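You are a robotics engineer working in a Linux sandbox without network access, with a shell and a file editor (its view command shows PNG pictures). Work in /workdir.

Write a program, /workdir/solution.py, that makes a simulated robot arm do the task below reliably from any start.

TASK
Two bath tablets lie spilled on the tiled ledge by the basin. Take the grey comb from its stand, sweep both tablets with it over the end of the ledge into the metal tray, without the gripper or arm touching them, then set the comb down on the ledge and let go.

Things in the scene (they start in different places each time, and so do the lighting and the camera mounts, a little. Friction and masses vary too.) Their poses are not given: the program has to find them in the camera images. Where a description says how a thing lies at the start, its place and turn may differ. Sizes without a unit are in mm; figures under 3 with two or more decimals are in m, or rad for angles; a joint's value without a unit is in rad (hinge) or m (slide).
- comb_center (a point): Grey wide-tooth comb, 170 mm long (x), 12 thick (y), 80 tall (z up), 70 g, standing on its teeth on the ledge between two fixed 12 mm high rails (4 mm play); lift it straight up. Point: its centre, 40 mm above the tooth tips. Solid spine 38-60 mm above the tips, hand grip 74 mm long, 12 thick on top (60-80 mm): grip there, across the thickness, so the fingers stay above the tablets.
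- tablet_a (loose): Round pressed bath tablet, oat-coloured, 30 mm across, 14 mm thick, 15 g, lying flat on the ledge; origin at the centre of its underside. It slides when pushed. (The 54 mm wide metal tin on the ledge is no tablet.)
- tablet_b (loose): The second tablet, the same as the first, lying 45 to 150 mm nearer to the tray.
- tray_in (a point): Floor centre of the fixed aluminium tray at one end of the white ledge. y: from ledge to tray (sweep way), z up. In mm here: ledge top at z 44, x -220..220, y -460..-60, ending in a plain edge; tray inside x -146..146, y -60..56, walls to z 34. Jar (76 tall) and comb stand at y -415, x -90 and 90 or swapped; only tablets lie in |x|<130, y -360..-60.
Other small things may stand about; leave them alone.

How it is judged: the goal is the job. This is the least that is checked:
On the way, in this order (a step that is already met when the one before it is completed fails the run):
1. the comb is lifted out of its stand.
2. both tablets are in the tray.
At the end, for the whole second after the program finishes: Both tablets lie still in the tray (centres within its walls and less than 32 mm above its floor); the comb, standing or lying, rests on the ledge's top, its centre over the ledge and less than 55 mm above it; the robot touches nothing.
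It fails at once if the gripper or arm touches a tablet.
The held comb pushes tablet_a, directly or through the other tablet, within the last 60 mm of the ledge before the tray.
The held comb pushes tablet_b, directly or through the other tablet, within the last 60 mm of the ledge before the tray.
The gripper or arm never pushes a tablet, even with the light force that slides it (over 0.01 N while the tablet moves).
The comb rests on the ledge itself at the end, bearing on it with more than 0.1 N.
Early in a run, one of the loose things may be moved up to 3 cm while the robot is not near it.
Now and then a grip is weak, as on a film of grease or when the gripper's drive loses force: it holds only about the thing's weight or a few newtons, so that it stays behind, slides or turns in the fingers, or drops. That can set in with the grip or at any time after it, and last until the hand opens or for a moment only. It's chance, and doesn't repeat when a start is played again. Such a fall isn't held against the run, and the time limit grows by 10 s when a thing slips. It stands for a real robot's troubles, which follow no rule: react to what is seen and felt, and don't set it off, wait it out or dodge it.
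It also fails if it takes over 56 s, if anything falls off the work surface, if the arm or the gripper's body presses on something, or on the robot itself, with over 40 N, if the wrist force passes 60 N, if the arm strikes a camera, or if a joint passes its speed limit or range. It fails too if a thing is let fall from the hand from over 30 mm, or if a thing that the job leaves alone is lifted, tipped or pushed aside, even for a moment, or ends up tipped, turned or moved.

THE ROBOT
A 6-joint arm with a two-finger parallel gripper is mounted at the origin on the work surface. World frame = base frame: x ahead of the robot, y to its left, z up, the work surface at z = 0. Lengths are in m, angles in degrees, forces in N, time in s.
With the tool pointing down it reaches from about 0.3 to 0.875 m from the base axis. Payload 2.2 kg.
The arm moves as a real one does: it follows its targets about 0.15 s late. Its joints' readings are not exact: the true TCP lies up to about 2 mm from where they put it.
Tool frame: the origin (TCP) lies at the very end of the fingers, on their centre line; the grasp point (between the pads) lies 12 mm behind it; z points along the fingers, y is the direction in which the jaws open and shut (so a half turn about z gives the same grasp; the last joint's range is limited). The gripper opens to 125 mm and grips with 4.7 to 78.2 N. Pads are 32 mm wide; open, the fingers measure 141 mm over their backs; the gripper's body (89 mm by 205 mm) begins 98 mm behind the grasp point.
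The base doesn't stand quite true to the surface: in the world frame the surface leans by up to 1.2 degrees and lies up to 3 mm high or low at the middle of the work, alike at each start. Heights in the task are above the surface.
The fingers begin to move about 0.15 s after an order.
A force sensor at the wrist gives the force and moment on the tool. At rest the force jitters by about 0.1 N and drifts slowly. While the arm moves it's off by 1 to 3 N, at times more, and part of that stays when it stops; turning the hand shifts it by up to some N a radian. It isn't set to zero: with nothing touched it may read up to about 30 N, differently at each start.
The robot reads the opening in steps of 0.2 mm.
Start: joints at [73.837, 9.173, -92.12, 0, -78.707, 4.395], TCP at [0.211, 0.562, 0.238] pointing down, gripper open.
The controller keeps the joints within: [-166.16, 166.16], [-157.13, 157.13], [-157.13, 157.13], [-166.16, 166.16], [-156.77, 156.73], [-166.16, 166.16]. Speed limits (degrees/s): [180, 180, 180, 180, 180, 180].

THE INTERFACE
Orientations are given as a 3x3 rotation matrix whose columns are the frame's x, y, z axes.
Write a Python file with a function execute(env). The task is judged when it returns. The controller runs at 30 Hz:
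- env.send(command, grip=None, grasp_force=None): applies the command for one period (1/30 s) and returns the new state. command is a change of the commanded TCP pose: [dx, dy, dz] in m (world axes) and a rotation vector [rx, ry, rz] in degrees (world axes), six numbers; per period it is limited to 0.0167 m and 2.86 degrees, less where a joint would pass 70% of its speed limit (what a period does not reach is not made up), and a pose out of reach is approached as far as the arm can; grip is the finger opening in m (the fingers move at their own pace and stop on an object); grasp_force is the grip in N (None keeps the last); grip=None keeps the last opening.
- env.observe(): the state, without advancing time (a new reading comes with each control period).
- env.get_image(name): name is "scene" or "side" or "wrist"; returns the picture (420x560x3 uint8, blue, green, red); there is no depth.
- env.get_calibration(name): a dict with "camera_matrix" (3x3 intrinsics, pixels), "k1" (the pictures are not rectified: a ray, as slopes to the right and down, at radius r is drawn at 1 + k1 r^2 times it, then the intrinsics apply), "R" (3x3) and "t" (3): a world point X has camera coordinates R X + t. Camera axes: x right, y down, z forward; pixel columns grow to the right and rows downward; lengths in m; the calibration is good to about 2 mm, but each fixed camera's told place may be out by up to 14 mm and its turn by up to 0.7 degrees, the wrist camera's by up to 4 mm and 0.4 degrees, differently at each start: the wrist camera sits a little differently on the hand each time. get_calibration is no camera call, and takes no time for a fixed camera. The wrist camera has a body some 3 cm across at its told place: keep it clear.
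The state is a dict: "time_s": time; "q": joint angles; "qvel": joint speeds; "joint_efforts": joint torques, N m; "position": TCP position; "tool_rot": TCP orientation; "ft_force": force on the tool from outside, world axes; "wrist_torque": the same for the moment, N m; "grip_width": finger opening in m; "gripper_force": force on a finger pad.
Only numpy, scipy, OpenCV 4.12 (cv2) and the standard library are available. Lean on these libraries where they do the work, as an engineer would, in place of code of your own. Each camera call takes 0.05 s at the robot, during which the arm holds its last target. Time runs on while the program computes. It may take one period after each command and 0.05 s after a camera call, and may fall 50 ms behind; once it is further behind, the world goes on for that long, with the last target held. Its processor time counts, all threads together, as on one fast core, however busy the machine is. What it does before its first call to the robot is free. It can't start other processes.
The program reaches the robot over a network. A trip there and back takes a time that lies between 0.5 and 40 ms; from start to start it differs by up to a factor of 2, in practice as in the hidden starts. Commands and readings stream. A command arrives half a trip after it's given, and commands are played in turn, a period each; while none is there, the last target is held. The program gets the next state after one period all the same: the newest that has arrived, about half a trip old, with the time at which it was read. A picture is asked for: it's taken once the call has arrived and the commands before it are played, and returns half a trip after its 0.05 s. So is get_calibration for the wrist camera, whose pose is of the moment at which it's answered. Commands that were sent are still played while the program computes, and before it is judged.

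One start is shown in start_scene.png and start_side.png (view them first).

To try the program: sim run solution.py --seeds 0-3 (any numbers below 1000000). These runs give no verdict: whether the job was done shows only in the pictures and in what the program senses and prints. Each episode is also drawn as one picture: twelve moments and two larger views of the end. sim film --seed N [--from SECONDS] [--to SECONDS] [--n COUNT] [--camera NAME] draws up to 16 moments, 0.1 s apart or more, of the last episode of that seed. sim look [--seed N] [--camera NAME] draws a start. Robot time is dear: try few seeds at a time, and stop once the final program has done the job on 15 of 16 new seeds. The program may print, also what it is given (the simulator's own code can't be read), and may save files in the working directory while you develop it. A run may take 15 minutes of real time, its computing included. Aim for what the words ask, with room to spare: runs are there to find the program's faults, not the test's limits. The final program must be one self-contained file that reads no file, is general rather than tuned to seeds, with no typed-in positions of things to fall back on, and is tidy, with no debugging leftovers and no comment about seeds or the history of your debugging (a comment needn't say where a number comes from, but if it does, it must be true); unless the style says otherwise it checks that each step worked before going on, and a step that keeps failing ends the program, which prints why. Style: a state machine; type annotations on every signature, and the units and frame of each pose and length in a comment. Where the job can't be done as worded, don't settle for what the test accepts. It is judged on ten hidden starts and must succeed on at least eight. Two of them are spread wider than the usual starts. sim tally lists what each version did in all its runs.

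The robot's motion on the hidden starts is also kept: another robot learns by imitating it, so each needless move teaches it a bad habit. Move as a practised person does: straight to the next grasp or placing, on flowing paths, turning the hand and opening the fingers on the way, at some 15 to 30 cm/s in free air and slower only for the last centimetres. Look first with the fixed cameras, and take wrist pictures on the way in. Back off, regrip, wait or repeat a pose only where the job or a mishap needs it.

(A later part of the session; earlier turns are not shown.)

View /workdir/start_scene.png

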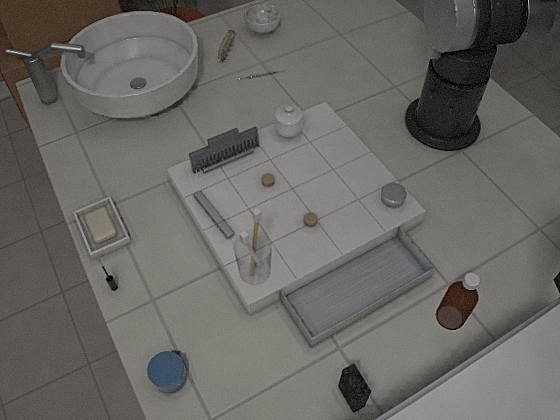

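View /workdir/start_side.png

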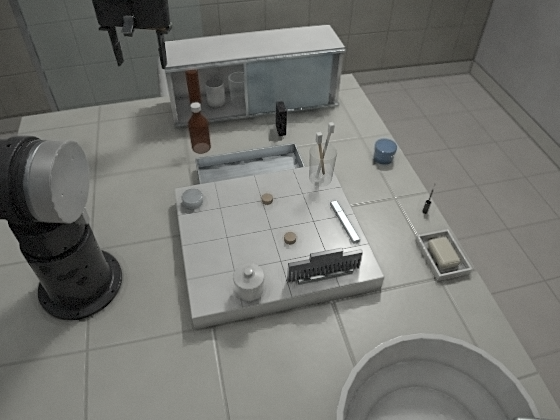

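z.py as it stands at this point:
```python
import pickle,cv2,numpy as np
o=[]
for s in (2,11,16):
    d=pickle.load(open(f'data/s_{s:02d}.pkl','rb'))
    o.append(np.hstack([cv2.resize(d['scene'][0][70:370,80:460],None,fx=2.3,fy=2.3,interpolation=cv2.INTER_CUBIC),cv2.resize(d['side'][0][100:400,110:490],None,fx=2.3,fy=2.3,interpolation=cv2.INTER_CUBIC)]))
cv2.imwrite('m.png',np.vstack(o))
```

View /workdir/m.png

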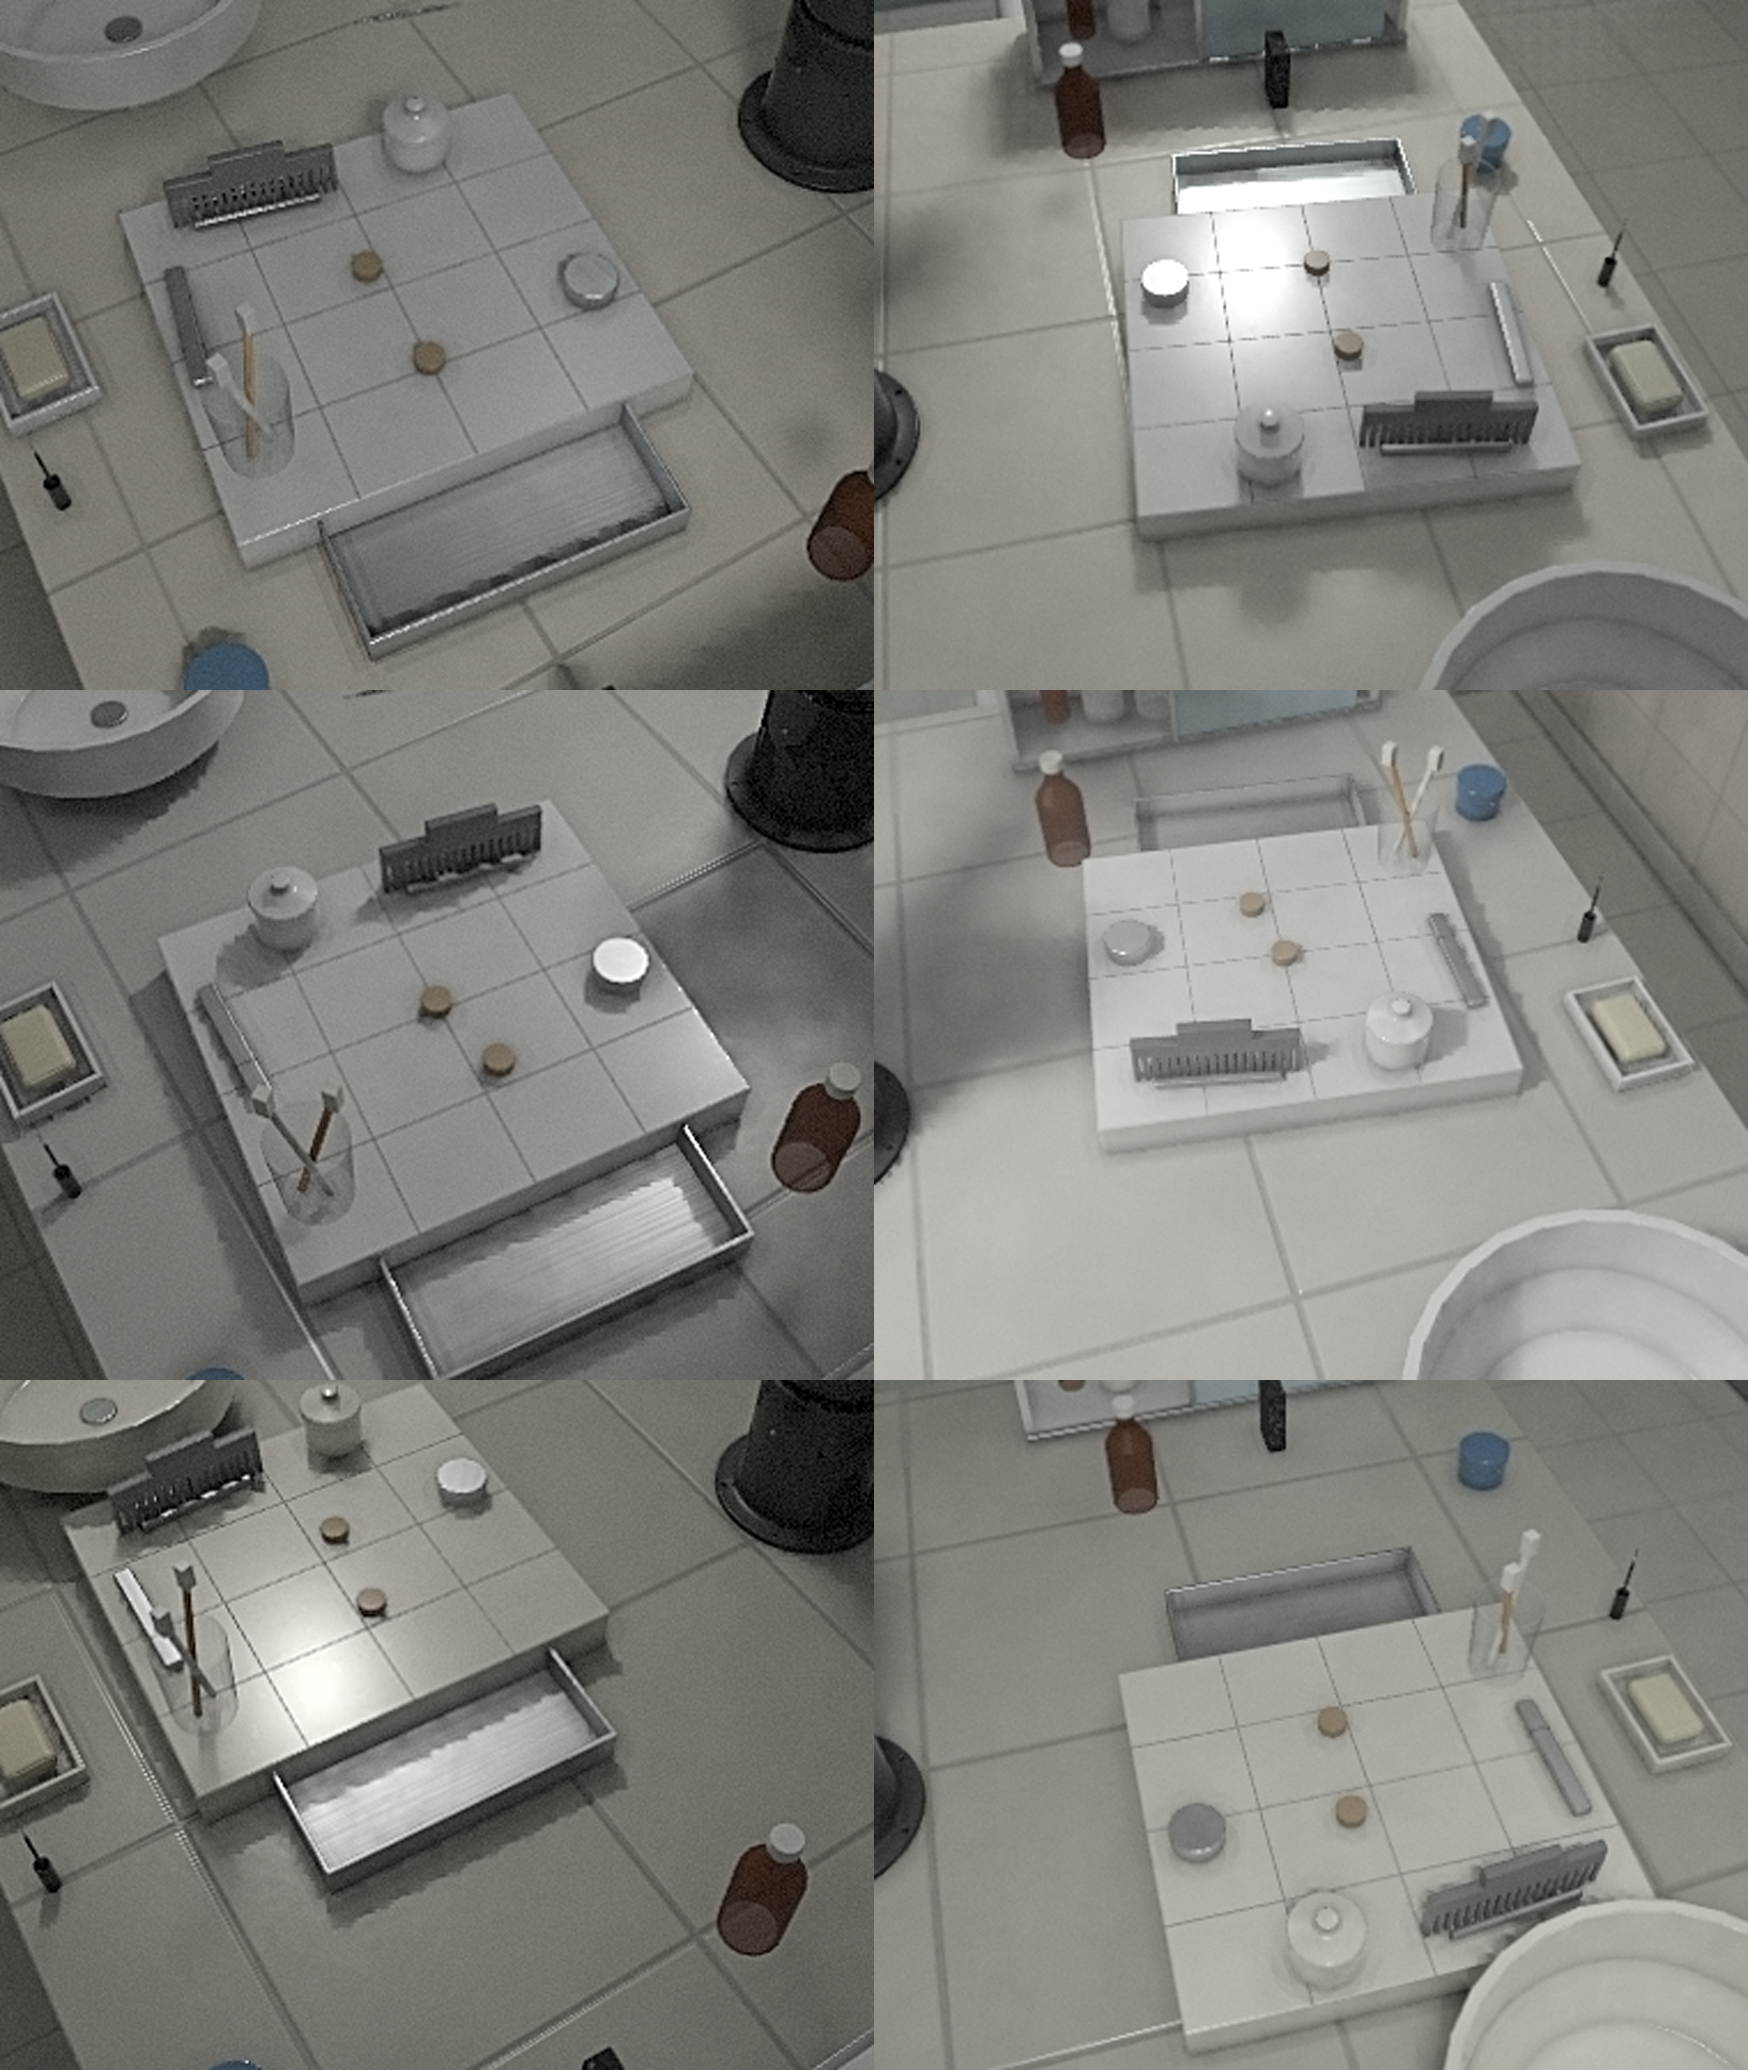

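```bash
cd /workdir; cat > vis.py <<'E'
from __future__ import annotations
from dataclasses import dataclass, replace
from typing import Any, Callable
import cv2
import numpy as np
from scipy.optimize import least_squares
from scipy.spatial.transform import Rotation
Array = np.ndarray
cv2.setNumThreads(1)

LEDGE_HEIGHT = 0.046
LEDGE_HALF_X, LEDGE_BACK, LEDGE_EDGE = 0.220, -0.460, -0.060
LEDGE_MID = np.array([0.0, -0.260, 0.0])
GROUT_X, GROUT_Y = (-0.110, 0.0, 0.110), (-0.360, -0.260, -0.160)

def pose(position=(0,0,0), turn=(0,0,0)):
    m = np.eye(4)
    m[:3, :3] = cv2.Rodrigues(np.asarray(turn, float))[0]
    m[:3, 3] = position
    return m
inv=np.linalg.inv
def apply(m, pts):
    return pts @ np.swapaxes(m[..., :3, :3], -1, -2) + (m[:3, 3] if m.ndim == 2 else m[:, None, :3, 3])
def heading(m): return float(np.arctan2(m[1,0],m[0,0]))
def unit(v): return v/np.maximum(np.linalg.norm(v,axis=-1,keepdims=True),1e-12)

@dataclass
class View:
    image: Array
    shade: Array
    matrix: Array
    k1: float
    camera: Array
    def project(self, pts):
        p = apply(inv(self.camera), pts)
        s = p[..., :2] / np.maximum(p[..., 2:], 1e-3)
        r2 = np.minimum(s[..., :1]**2+s[..., 1:]**2, 2.0)
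        return s * (1 + self.k1 * r2) * np.diag(self.matrix)[:2] + self.matrix[:2, 2]
    def within(self, frame):
        return replace(self, camera=inv(frame) @ self.camera)

def make_view(im, c):
    m=np.eye(4); m[:3,:3]=c['R']; m[:3,3]=c['t']
    g=cv2.cvtColor(im,cv2.COLOR_BGR2GRAY).astype(np.float32)
    return View(im,np.log(cv2.GaussianBlur(g,(0,0),0.7)+5),c['camera_matrix'],c['k1'],inv(m))

def sample(im, px, outside=np.nan):
    flat = px.reshape(px.shape[0], -1, 2).astype(np.float32)
    out = cv2.remap(im, flat, None, cv2.INTER_LINEAR, borderValue=(outside,)*3)
    return out.reshape(px.shape[:-1] + im.shape[2:])

def plane(xs, ys, z):
    gx, gy = np.meshgrid(xs, ys)
    return np.stack([gx, gy, np.full_like(gx, z)], -1)

def search_ledge(view):
    cell=0.004
    xs,ys=np.arange(0,1.1,cell),np.arange(-0.55,0.55,cell)
    lines=np.minimum(cv2.morphologyEx(view.shade,cv2.MORPH_BLACKHAT,np.ones((5,5),np.uint8)),0.08)
    lines-=cv2.blur(lines,(11,11))
    top=cv2.GaussianBlur(sample(lines,view.project(plane(xs,ys,LEDGE_HEIGHT)),0.0),(0,0),0.8)
    size=top.shape[::-1]; best=(-np.inf,None)
    dx,dy=round(0.110/cell),round(0.100/cell)
    for deg in np.arange(-90,90,1.5):
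        warp=cv2.getRotationMatrix2D((size[0]/2,size[1]/2),deg,1)
        t=cv2.warpAffine(top,warp,size)
        score=0
        for axis,step,k in ((1,dx,(1,4*dy+1)),(0,dy,(4*dx+1,1))):
            a=np.sqrt(np.maximum(cv2.blur(t,k,borderType=cv2.BORDER_CONSTANT),0))
            score=score+a+np.roll(a,step,axis)+np.roll(a,-step,axis)
        _,s,_,loc=cv2.minMaxLoc(score)
        if s>best[0]:
            c=cv2.invertAffineTransform(warp)@[*loc,1]*cell+[xs[0],ys[0]]
            best=(s,pose([*c,LEDGE_HEIGHT],[0,0,np.radians(deg)]))
    return best[0],best[1]@pose(-LEDGE_MID)

def grout_model():
    ys=np.arange(LEDGE_BACK+0.01,LEDGE_EDGE,0.0125); xs=np.arange(-LEDGE_HALF_X+0.01,LEDGE_HALF_X,0.0125)
    a=plane(GROUT_X,ys,0).reshape(-1,3); b=plane(xs,GROUT_Y,0).reshape(-1,3)
    return np.vstack([a,b]),np.vstack([np.tile([0,1.,0],(len(a),1)),np.tile([1.,0,0],(len(b),1))])
GROUT,GROUT_ALONG=grout_model()

def peaks(resp):
    resp=np.nan_to_num(resp)
    i=np.argmax(resp[:,1:-1],1)+1; r=np.arange(len(i))
    a,b,c=resp[r,i-1],resp[r,i],resp[r,i+1]
    return i-(resp.shape[1]-1)/2+np.clip(0.5*(c-a)/np.maximum(2*b-a-c,1e-6),-1,1),b

def profiles(view,px,tan,nor,reach):
    g=px[:,None,None]+nor[:,None,None]*np.arange(-reach,reach+1)[:,None,None]+tan[:,None,None]*np.array([-2.,-1,0,1,2])[:,None]
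    return sample(view.shade,g).mean(2)

def fit_ledge(view,guess,slack,reaches=(6,3)):
    x=np.zeros(6)
    mk=lambda x: guess@pose(LEDGE_MID+x[:3]*slack[:3],x[3:]*slack[3:])@pose(-LEDGE_MID)
    for reach in reaches:
        px=view.project(apply(mk(x),GROUT))
        tan=unit(view.project(apply(mk(x),GROUT+0.001*GROUT_ALONG))-px); nor=tan[:,::-1]*[1,-1]
        p=profiles(view,px,tan,nor,reach+3)
        off,s=peaks(np.minimum(p[:,:-6],p[:,6:])-p[:,3:-3])
        ok=s>0.025
        tgt=(px+nor*off[:,None])[ok]
        def res(x):
            e=((view.project(apply(mk(x),GROUT[ok]))-tgt)*nor[ok]).sum(1)
            return np.r_[e/0.4,x]
        r=least_squares(res,x,loss='cauchy',f_scale=reach/2,max_nfev=12,ftol=1e-3); x=r.x
    return mk(x),int((abs(r.fun[:-6])<2).sum()),np.median(abs(r.fun))*.4
E
cat > t1.py <<'E'
from vis import *
import pickle,time
np.set_printoptions(precision=1,suppress=True,linewidth=200)
o=[]
for s in range(20):
    d=pickle.load(open(f'data/s_{s:02d}.pkl','rb'))
    for cam in ('scene','side'):
        v=make_view(*d[cam]); t=time.time()
        sc,g=search_ledge(v); t1=time.time()
        L,n,e=fit_ledge(v,g,np.array([.02,.02,.01,.012,.012,.05]))
        print(s,cam,'%.2f'%sc,apply(L,LEDGE_MID)*1e3,Rotation.from_matrix(L[:3,:3]).as_euler('zyx',degrees=True),n,'%.2f %.3f %.3f'%(e,t1-t,time.time()-t1))
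        im=sample(v.image,v.within(L).project(plane(np.arange(-.25,.25,.002),np.arange(.1,-.5,-.002),0)),0)
        cv2.rectangle(im,(15,80),(235,280),(0,0,255),1);o.append(im)
cv2.imwrite('m.png',np.vstack([np.hstack(o[i:i+8]) for i in range(0,40,8)]))
E
python3 t1.py
```

View /workdir/m.png

```text
0 scene 0.70 [576.6 -96.9  52.5] [-6.8  0.   1.1] 164 0.05 0.115 0.014
0 side 0.66 [ 681.6 -117.4   55.7] [-6.8 -0.2 -0.6] 122 0.18 0.093 0.007
1 scene 0.68 [512.   96.6  40.8] [ 6.3 -0.4  0.8] 171 0.05 0.090 0.008
1 side 0.71 [608.6  88.2  59.4] [ 5.7 -0.8 -0.8] 118 0.25 0.090 0.008
2 scene 0.71 [539.2   5.7  39.6] [-5.6 -0.1  1.1] 169 0.04 0.087 0.008
2 side 0.71 [571.2 104.3  53.7] [-5.7 -1.  -0.1] 127 0.09 0.088 0.008
3 scene 0.78 [409.9 -58.3  54.3] [1.  0.4 1. ] 153 0.18 0.089 0.007
3 side 0.74 [521.2 -59.9  43.4] [ 0.9 -0.6 -0.2] 163 0.06 0.089 0.008
4 scene 0.75 [564.9 -62.5  59.6] [-5.5  0.   0.5] 174 0.05 0.084 0.008
4 side 0.67 [566.9 -65.3  45.1] [-5.5  0.   0.6] 147 0.04 0.083 0.009
5 scene 0.72 [568.6  65.3  57.6] [-2.5 -0.   0.2] 164 0.04 0.086 0.008
5 side 0.68 [557.6  72.6  59.3] [-2.8 -0.5  0.7] 132 0.06 0.090 0.008
6 scene 0.75 [527.7  45.9  54. ] [-1.2 -0.6  0.7] 174 0.05 0.087 0.008
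6 side 0.74 [523.1  56.3  55. ] [-1.9 -0.7  0.5] 143 0.06 0.091 0.008
7 scene 0.72 [497.5 107.8  50.5] [-4.1  0.1  0.7] 169 0.05 0.090 0.009
7 side 0.64 [502.1 106.5  54.6] [-3.3 -0.2  0.7] 136 0.05 0.088 0.009
8 scene 0.73 [510.8  -1.6  51.7] [ 3.8 -0.6  0.1] 156 0.05 0.089 0.008
8 side 0.72 [495.   -8.3  47.8] [ 3.7 -0.2  0.1] 144 0.04 0.088 0.008
9 scene 0.68 [542.2 -15.6  45. ] [ 3.9 -0.4  1.1] 164 0.06 0.088 0.009
9 side 0.68 [539.   -9.6  42. ] [ 4.3 -0.   1. ] 146 0.04 0.087 0.008
10 scene 0.68 [497.2 -58.7  46.6] [-5.1 -0.5  1. ] 169 0.04 0.089 0.009
10 side 0.66 [495.9 -53.1  54.3] [-4.6 -0.1  0.9] 154 0.04 0.089 0.008
11 scene 0.72 [529.7  56.7  49.4] [-6.1  0.2  0.4] 165 0.06 0.089 0.008
11 side 0.63 [535.6  67.4  61.6] [-5.9 -0.3  0.8] 123 0.05 0.088 0.008
12 scene 0.71 [622.4 -64.3  60.3] [-4.6 -0.8  1.2] 126 0.15 0.086 0.008
12 side 0.68 [496.6 -60.6  52.9] [-3.9 -0.2  0.5] 156 0.05 0.090 0.008
13 scene 0.71 [679.7 -75.7  73. ] [-3.5 -0.7  2. ] 126 0.17 0.086 0.009
13 side 0.74 [565.3 -87.3  51.9] [-3.3  0.4  0.5] 157 0.04 0.084 0.008
14 scene 0.67 [ 396.1 -109.8   48.2] [4.7 0.4 2. ] 142 0.13 0.086 0.010
14 side 0.76 [ 501.5 -122.8   43.3] [ 5.5 -0.5  0.4] 159 0.04 0.089 0.007
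15 scene 0.60 [551.7 -15.3  36.4] [-6.7 -0.3  1. ] 162 0.05 0.090 0.010
15 side 0.64 [560.5 -15.4  45.1] [-6.4  0.1  0.5] 132 0.05 0.089 0.009
16 scene 0.68 [ 654.6 -111.3   62.2] [-2.2 -1.   2.9] 114 0.34 0.090 0.009
16 side 0.75 [ 538.2 -152.3   51.7] [-1.9 -0.7  0.3] 153 0.05 0.087 0.007
17 scene 0.72 [509.  -99.2  50. ] [-1.5 -0.3  0.5] 172 0.05 0.084 0.009
17 side 0.76 [ 491.2 -105.5   51.5] [-1.8 -0.3  0.2] 157 0.05 0.087 0.009
18 scene 0.67 [ 589.2 -105.    67.2] [-6.5 -0.5  3.2] 113 0.16 0.089 0.009
18 side 0.72 [ 463.7 -112.8   53.6] [-5.6 -0.3  0.8] 154 0.04 0.086 0.009
19 scene 0.79 [562.4  20.   50.3] [-5.8  0.1  0.6] 166 0.04 0.086 0.010
19 side 0.71 [575.3  17.8  50.9] [-5.7 -0.7  0.5] 136 0.07 0.091 0.011
```

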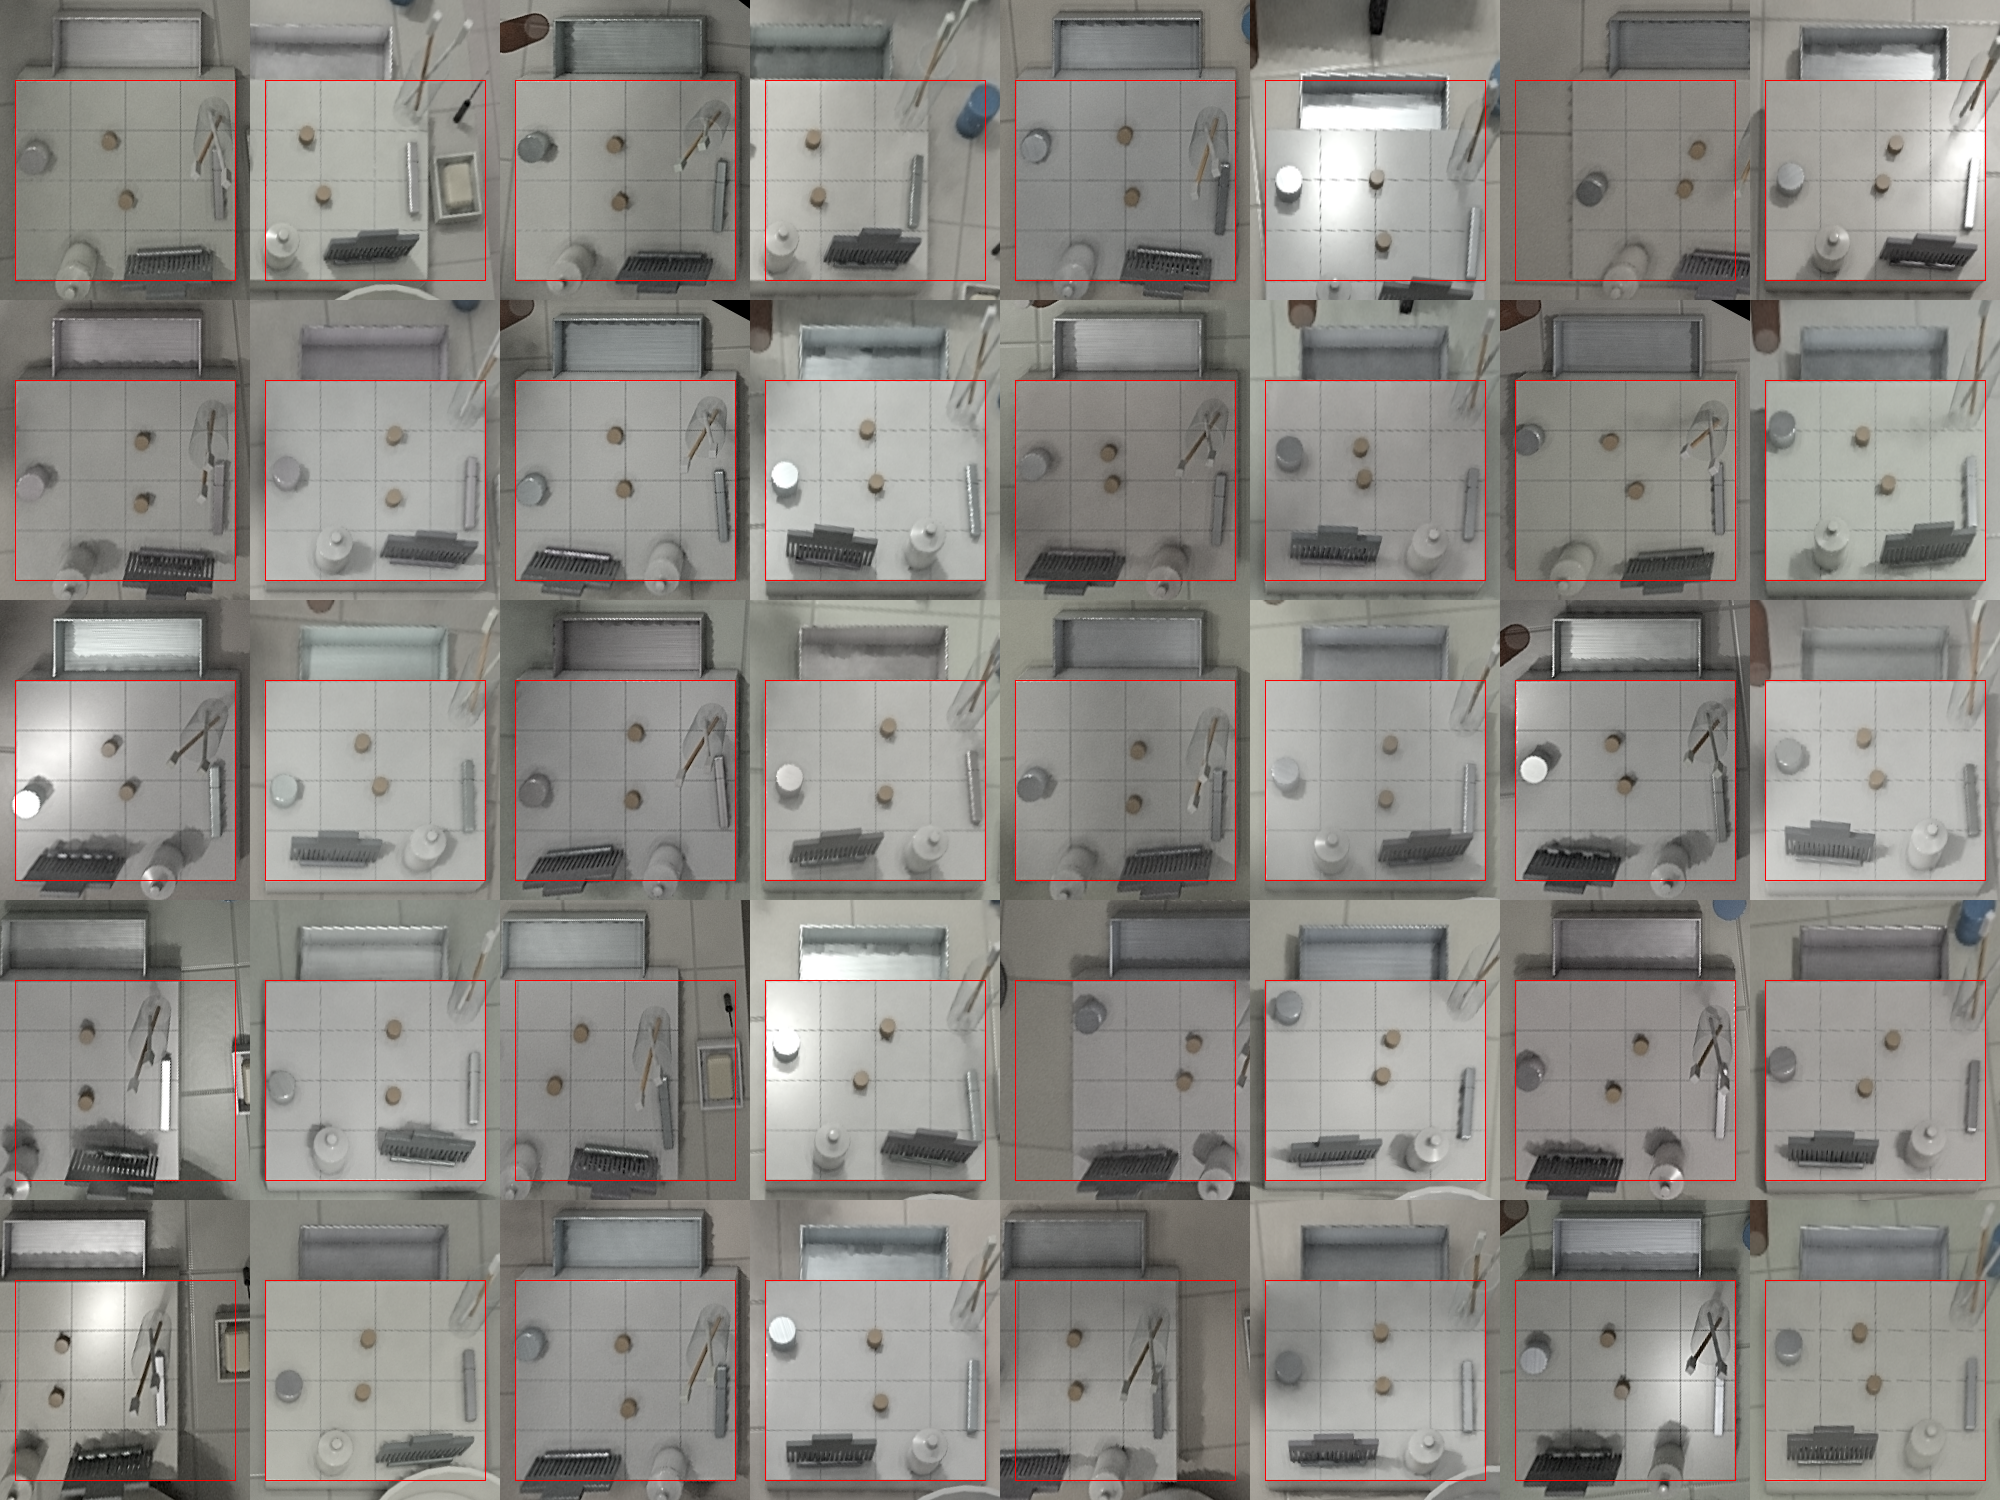

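```bash
cd /workdir; cat >> vis.py <<'E'

def rim_support(view,L):
    s=np.linspace(0.05,0.95,14)[:,None]
    c=np.array([[-.148,-.06,-.01],[-.148,.058,-.01],[0,.058,-.01],[.148,.058,-.01],[.148,-.06,-.01]])
    pts=np.vstack([a+s*(b-a) for a,b in zip(c,c[1:])]); al=np.repeat(unit(np.diff(c,axis=0)),len(s),0)
    px=view.project(apply(L,pts)); tan=unit(view.project(apply(L,pts+0.001*al))-px)
    p=profiles(view,px,tan,tan[:,::-1]*[1,-1],3)
    return int((np.nan_to_num(abs(p[:,2:]-p[:,:-2])).max(1)>0.06).sum())

FIXED_SLACK=np.array([.02,.02,.01,.012,.012,.05])
def find_ledge(views):
    opts=[]
    for v in views:
        g=search_ledge(v)[1]; o=[]
        for dx in (-.11,0,.11):
            for dy in (-.1,0,.1):
                L,n,_=fit_ledge(v,g@pose([dx,dy,0]),FIXED_SLACK)
                for M in (L,L@pose(2*LEDGE_MID,[0,0,np.pi])):
                    o.append((n+rim_support(v,M),M))
        opts.append(o)
    pairs=sorted([(a[0]+b[0],a[1],b[1]) for a in opts[0] for b in opts[1] if np.linalg.norm((a[1]-b[1])[:2,3])<0.055 and a[1][:3,0]@b[1][:3,0]>.99],key=lambda p:-p[0])
    return pairs[0][1:],[p[0] for p in pairs[:3]]

def outline():
    c=np.array([[-85,12],[-85,60],[-37,60],[-37,80],[37,80],[37,60],[85,60],[85,12]])/1000
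    P,N=[],[]
    for a,b in zip(c,c[1:]):
        n=round(np.linalg.norm(b-a)/0.008); d=unit(b-a)
        for s in (np.arange(n)+.5)/n:
            q=a+s*(b-a); P.append([q[0],0,q[1]]); N.append([-d[1],0,d[0]])
    return np.array(P),np.array(N)
OUT,OUT_N=outline()
def comb_edges(view,poses):
    """poses (n,4,4) -> px (n,m,2), normals"""
    eye=(inv(poses)@view.camera[:,3])[:,None,:3]
    sees=((eye-OUT)*OUT_N).sum(-1)>0
    pts=OUT+(np.where(sees,-.006,.006)*np.sign(eye[...,1]))[...,None]*[0,1,0]
    px=view.project(apply(poses,pts))
    tan=unit(view.project(apply(poses,pts+0.001*np.cross([0,1,0],OUT_N)))-px)
    return px,tan,tan[...,::-1]*[-1,1]*np.sign(eye[...,1:2])
def comb_score(views,poses,gap=2.0):
    s=0
    for v in views:
        px,_,n=comb_edges(v,poses)
        c=np.nan_to_num(sample(v.shade,px+gap*n)-sample(v.shade,px-gap*n))
        s=s+np.clip(c,-.2,.4).mean(1)
    return s/len(views)/.4
def fit_comb(views,guess,slack,reaches=(4,2)):
    x=np.zeros(6)
    mk=lambda x: guess@pose(x[:3]*slack[:3],x[3:]*slack[3:])
    for reach in reaches:
        T=[]
        for v in views:
            px,tan,nor=(a[0] for a in comb_edges(v,mk(x)[None]))
            p=np.exp(profiles(v,px,tan,nor,reach+2))
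            off,s=peaks((p[:,2:]-p[:,:-2])/p.max(1,keepdims=True))
            ok=s>0.07
            T.append((v,ok,px+nor*off[:,None],nor))
        def res(x):
            return np.concatenate([((comb_edges(v,mk(x)[None])[0][0]-t)*n).sum(1)[ok]/.5 for v,ok,t,n in T]+[x])
        r=least_squares(res,x,loss='cauchy',f_scale=reach/2,max_nfev=8,ftol=1e-3); x=r.x
    return mk(x),(abs(r.fun[:-6])<2).sum()/len(OUT)/len(views)
def grid_poses(xs,ys,yaws,base=np.eye(4)):
    rots=np.array([pose(turn=[0,0,a])@base for a in yaws])
    pts=plane(xs,ys,0.).reshape(-1,3)
    P=np.repeat(rots,len(pts),0); P[:,:3,3]+=np.tile(pts,(len(rots),1))
    return P
def find_comb(views):
    s=np.arange(-.025,.026,.005)
    P=grid_poses(np.r_[s-.09,s+.09],np.arange(-.435,-.394,.004),np.radians(np.arange(-24,25,3)))
    sc=comb_score(views,P); i=np.argmax(sc)
    return fit_comb(views,P[i],np.array([.01,.01,1e-5,1e-5,1e-5,.1])),sc[i]

def find_tablets(view,z,ylim,xlim=.15):
    cell=.002
    xs,ys=np.arange(-xlim,xlim,cell),np.arange(*ylim,cell)
    top=sample(view.image,view.project(plane(xs,ys,z)),0).astype(np.float32)
    top=cv2.GaussianBlur(top,(0,0),1.0)+5
    warm=np.log(top[...,2]/top[...,0]); seen=top.sum(2)>40
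    warm-=np.median(warm[seen])
    k=np.hypot(*np.meshgrid(*[np.arange(-13,14)*cell]*2))
    disc=(k<.014).astype(np.float32); ring=((k>.020)&(k<.026)).astype(np.float32)
    r=cv2.filter2D(np.clip(warm,0,.3)/.3,-1,disc/disc.sum()-ring/ring.sum())
    out=[]
    for _ in range(3):
        _,s,_,loc=cv2.minMaxLoc(r); out.append((xs[loc[0]]*1e3,ys[loc[1]]*1e3,s*100)); cv2.circle(r,loc,11,0,-1)
    return np.array(out)
E
cat > t1.py <<'E'
from vis import *
import pickle,time
np.set_printoptions(precision=1,suppress=True,linewidth=200)
o=[];A=[]
for s in range(20):
    d=pickle.load(open(f'data/s_{s:02d}.pkl','rb'))
    vs=[make_view(*d[c]) for c in ('scene','side')]; t=time.time()
    Ls,sc=find_ledge(vs); t1=time.time()
    A+=[np.r_[apply(L,LEDGE_MID),L[:3,2]] for L in Ls]
    vs=[v.within(L) for v,L in zip(vs,Ls)]
    (C,q),cs=find_comb(vs)
    print(s,sc,C[:3,3]*1e3,'%.1f q %.2f %.2f t %.2f %.2f'%(np.degrees(heading(C)),q,cs,t1-t,time.time()-t1),*[find_tablets(v,.011,(-.4,-.04)).round().ravel().astype(int) for v in vs])
    for v in vs:
        px,_,n=comb_edges(v,C[None]);px=px[0]; c=px.mean(0).round().astype(int)-[50,35]
        im=cv2.resize(v.image[c[1]:c[1]+80,c[0]:c[0]+100],None,fx=2.5,fy=2.5,interpolation=cv2.INTER_CUBIC)
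        for p in px: cv2.circle(im,tuple(((p-c+.5)*2.5).astype(int).tolist()),1,(0,0,255),-1)
        o.append(im)
print(np.mean(A,0)*1e3,np.std(A,0)*1e3)
cv2.imwrite('m.png',np.vstack([np.hstack(o[i:i+8]) for i in range(0,40,8)]))
E
python3 t1.py
```

View /workdir/m.png

```text
0 [404, 323, 304] [  90.8 -411.4   -0. ] 3.4 q 0.71 0.59 t 0.32 0.08 [   4 -290   53  -28 -174   53  148 -212    7] [   2 -298   53  -32 -182   52  -30 -160   12]
1 [412, 324, 306] [  90.6 -419.8   -0. ] 0.0 q 0.81 0.90 t 0.32 0.07 [ -16 -184   70   -6 -296   69  148 -186   37] [ -10 -304   53  -18 -192   51  -16 -170   14]
2 [421, 323, 322] [  88.1 -413.3   -0. ] -5.6 q 0.85 0.88 t 0.30 0.07 [  16 -286   76    2 -162   75  148 -246   32] [  14 -294   42    0 -174   33   16 -272    7]
3 [447, 365, 320] [  92.2 -419.3   -0. ] -3.7 q 0.76 0.75 t 0.29 0.07 [  40 -192   67   14 -268   67  148 -224   41] [  10 -278   40   34 -202   38   44 -182    8]
4 [431, 339, 308] [  93.5 -415.2   -0. ] -3.2 q 0.82 0.84 t 0.30 0.07 [  36 -174   61   36 -298   59   38 -276    6] [  34 -302   47   34 -180   47   44 -160    6]
5 [405, 307, 306] [ -94.2 -416.7   -0. ] -6.1 q 0.99 0.81 t 0.32 0.08 [ -16 -164   70    2 -270   70  148 -190   42] [  -2 -278   52  -20 -172   49  -16 -150   13]
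6 [423, 330, 307] [ -85.3 -413.6   -0. ] -1.5 q 0.95 0.87 t 0.31 0.07 [ -22 -260   57  -28 -198   54  148 -190   29] [ -24 -268   55  -32 -206   53  -30 -184   11]
7 [402, 326, 295] [  93.1 -414.6   -0. ] 5.9 q 0.92 0.87 t 0.32 0.07 [ -26 -178   65   24 -274   63  148 -180   48] [ -28 -184   44   22 -280   43  -26 -162    9]
8 [404, 327, 316] [ -86.1 -416.6   -0. ] -0.7 q 0.83 0.66 t 0.30 0.07 [  10 -274   43  -26 -188   31  148 -174   22] [   6 -280   49  -28 -194   46  -32 -216    6]
9 [420, 344, 300] [ -87.9 -411.1   -0. ] 6.5 q 0.97 0.78 t 0.31 0.07 [  24 -158   70   18 -290   68  148 -200   43] [  16 -296   49   22 -164   46   24 -142    7]
10 [425, 345, 308] [  89.7 -410.4   -0. ] 5.4 q 0.95 0.78 t 0.32 0.07 [  28 -192   57   20 -300   56  148 -266   35] [  20 -304   39   28 -196   35   30 -174    2]
11 [390, 297, 286] [ -93.4 -410.7   -0. ] -4.6 q 0.91 0.85 t 0.31 0.07 [   2 -262   68  -22 -180   65  148 -192   47] [   0 -268   43  -24 -186   42  -22 -164    7]
12 [427, 365, 355] [  97.2 -401.    -0. ] -4.9 q 0.68 0.60 t 0.30 0.07 [  36 -290   62   38 -160   42  148 -218   18] [  34 -298   58   34 -168   56   36 -146    9]
13 [441, 343, 319] [  94.4 -410.3   -0. ] -6.4 q 0.91 0.77 t 0.29 0.07 [  24 -158   74  -30 -262   73  148 -260   21] [  20 -166   48  -32 -270   46   30 -146   11]
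14 [433, 339, 318] [ -88.7 -415.3   -0. ] 3.6 q 0.79 0.75 t 0.29 0.07 [  14 -254   57   32 -180   56  148 -198   17] [  10 -260   55   30 -186   55   40 -166    6]
15 [404, 320, 289] [ -89.8 -418.8   -0. ] -1.1 q 0.92 0.93 t 0.30 0.07 [ -20 -276   68   34 -182   65  148 -228   13] [ -22 -284   56   32 -190   54   30 -212    7]
16 [416, 329, 321] [  89.9 -403.1   -0. ] 2.6 q 0.45 0.54 t 0.31 0.08 [ -24 -282   52  148 -270   47  -14 -174   42] [ -28 -290   58  -16 -184   57  -26 -204    5]
17 [440, 341, 313] [ -92.9 -416.9   -0. ] 1.7 q 0.97 0.81 t 0.31 0.08 [  10 -306   72   -2 -178   70  148 -236   47] [   8 -312   59   -4 -186   55   -2 -164    9]
18 [427, 335, 299] [ -85.5 -415.4   -0. ] 1.4 q 0.91 0.82 t 0.32 0.08 [  14 -272   67   12 -168   63  148 -222   35] [  14 -278   62   10 -174   60   12 -152    7]
19 [409, 329, 316] [ -92.1 -413.7   -0. ] 1.2 q 0.82 0.91 t 0.31 0.07 [ -32 -168   64   -2 -266   47  148 -204   26] [  -6 -278   57  -34 -176   56  -32 -154   10]
[528.8 -26.4  48.4  -5.1 -10.9 999.9] [30.8 73.3  6.9  5.6  5.8  0.1]
```

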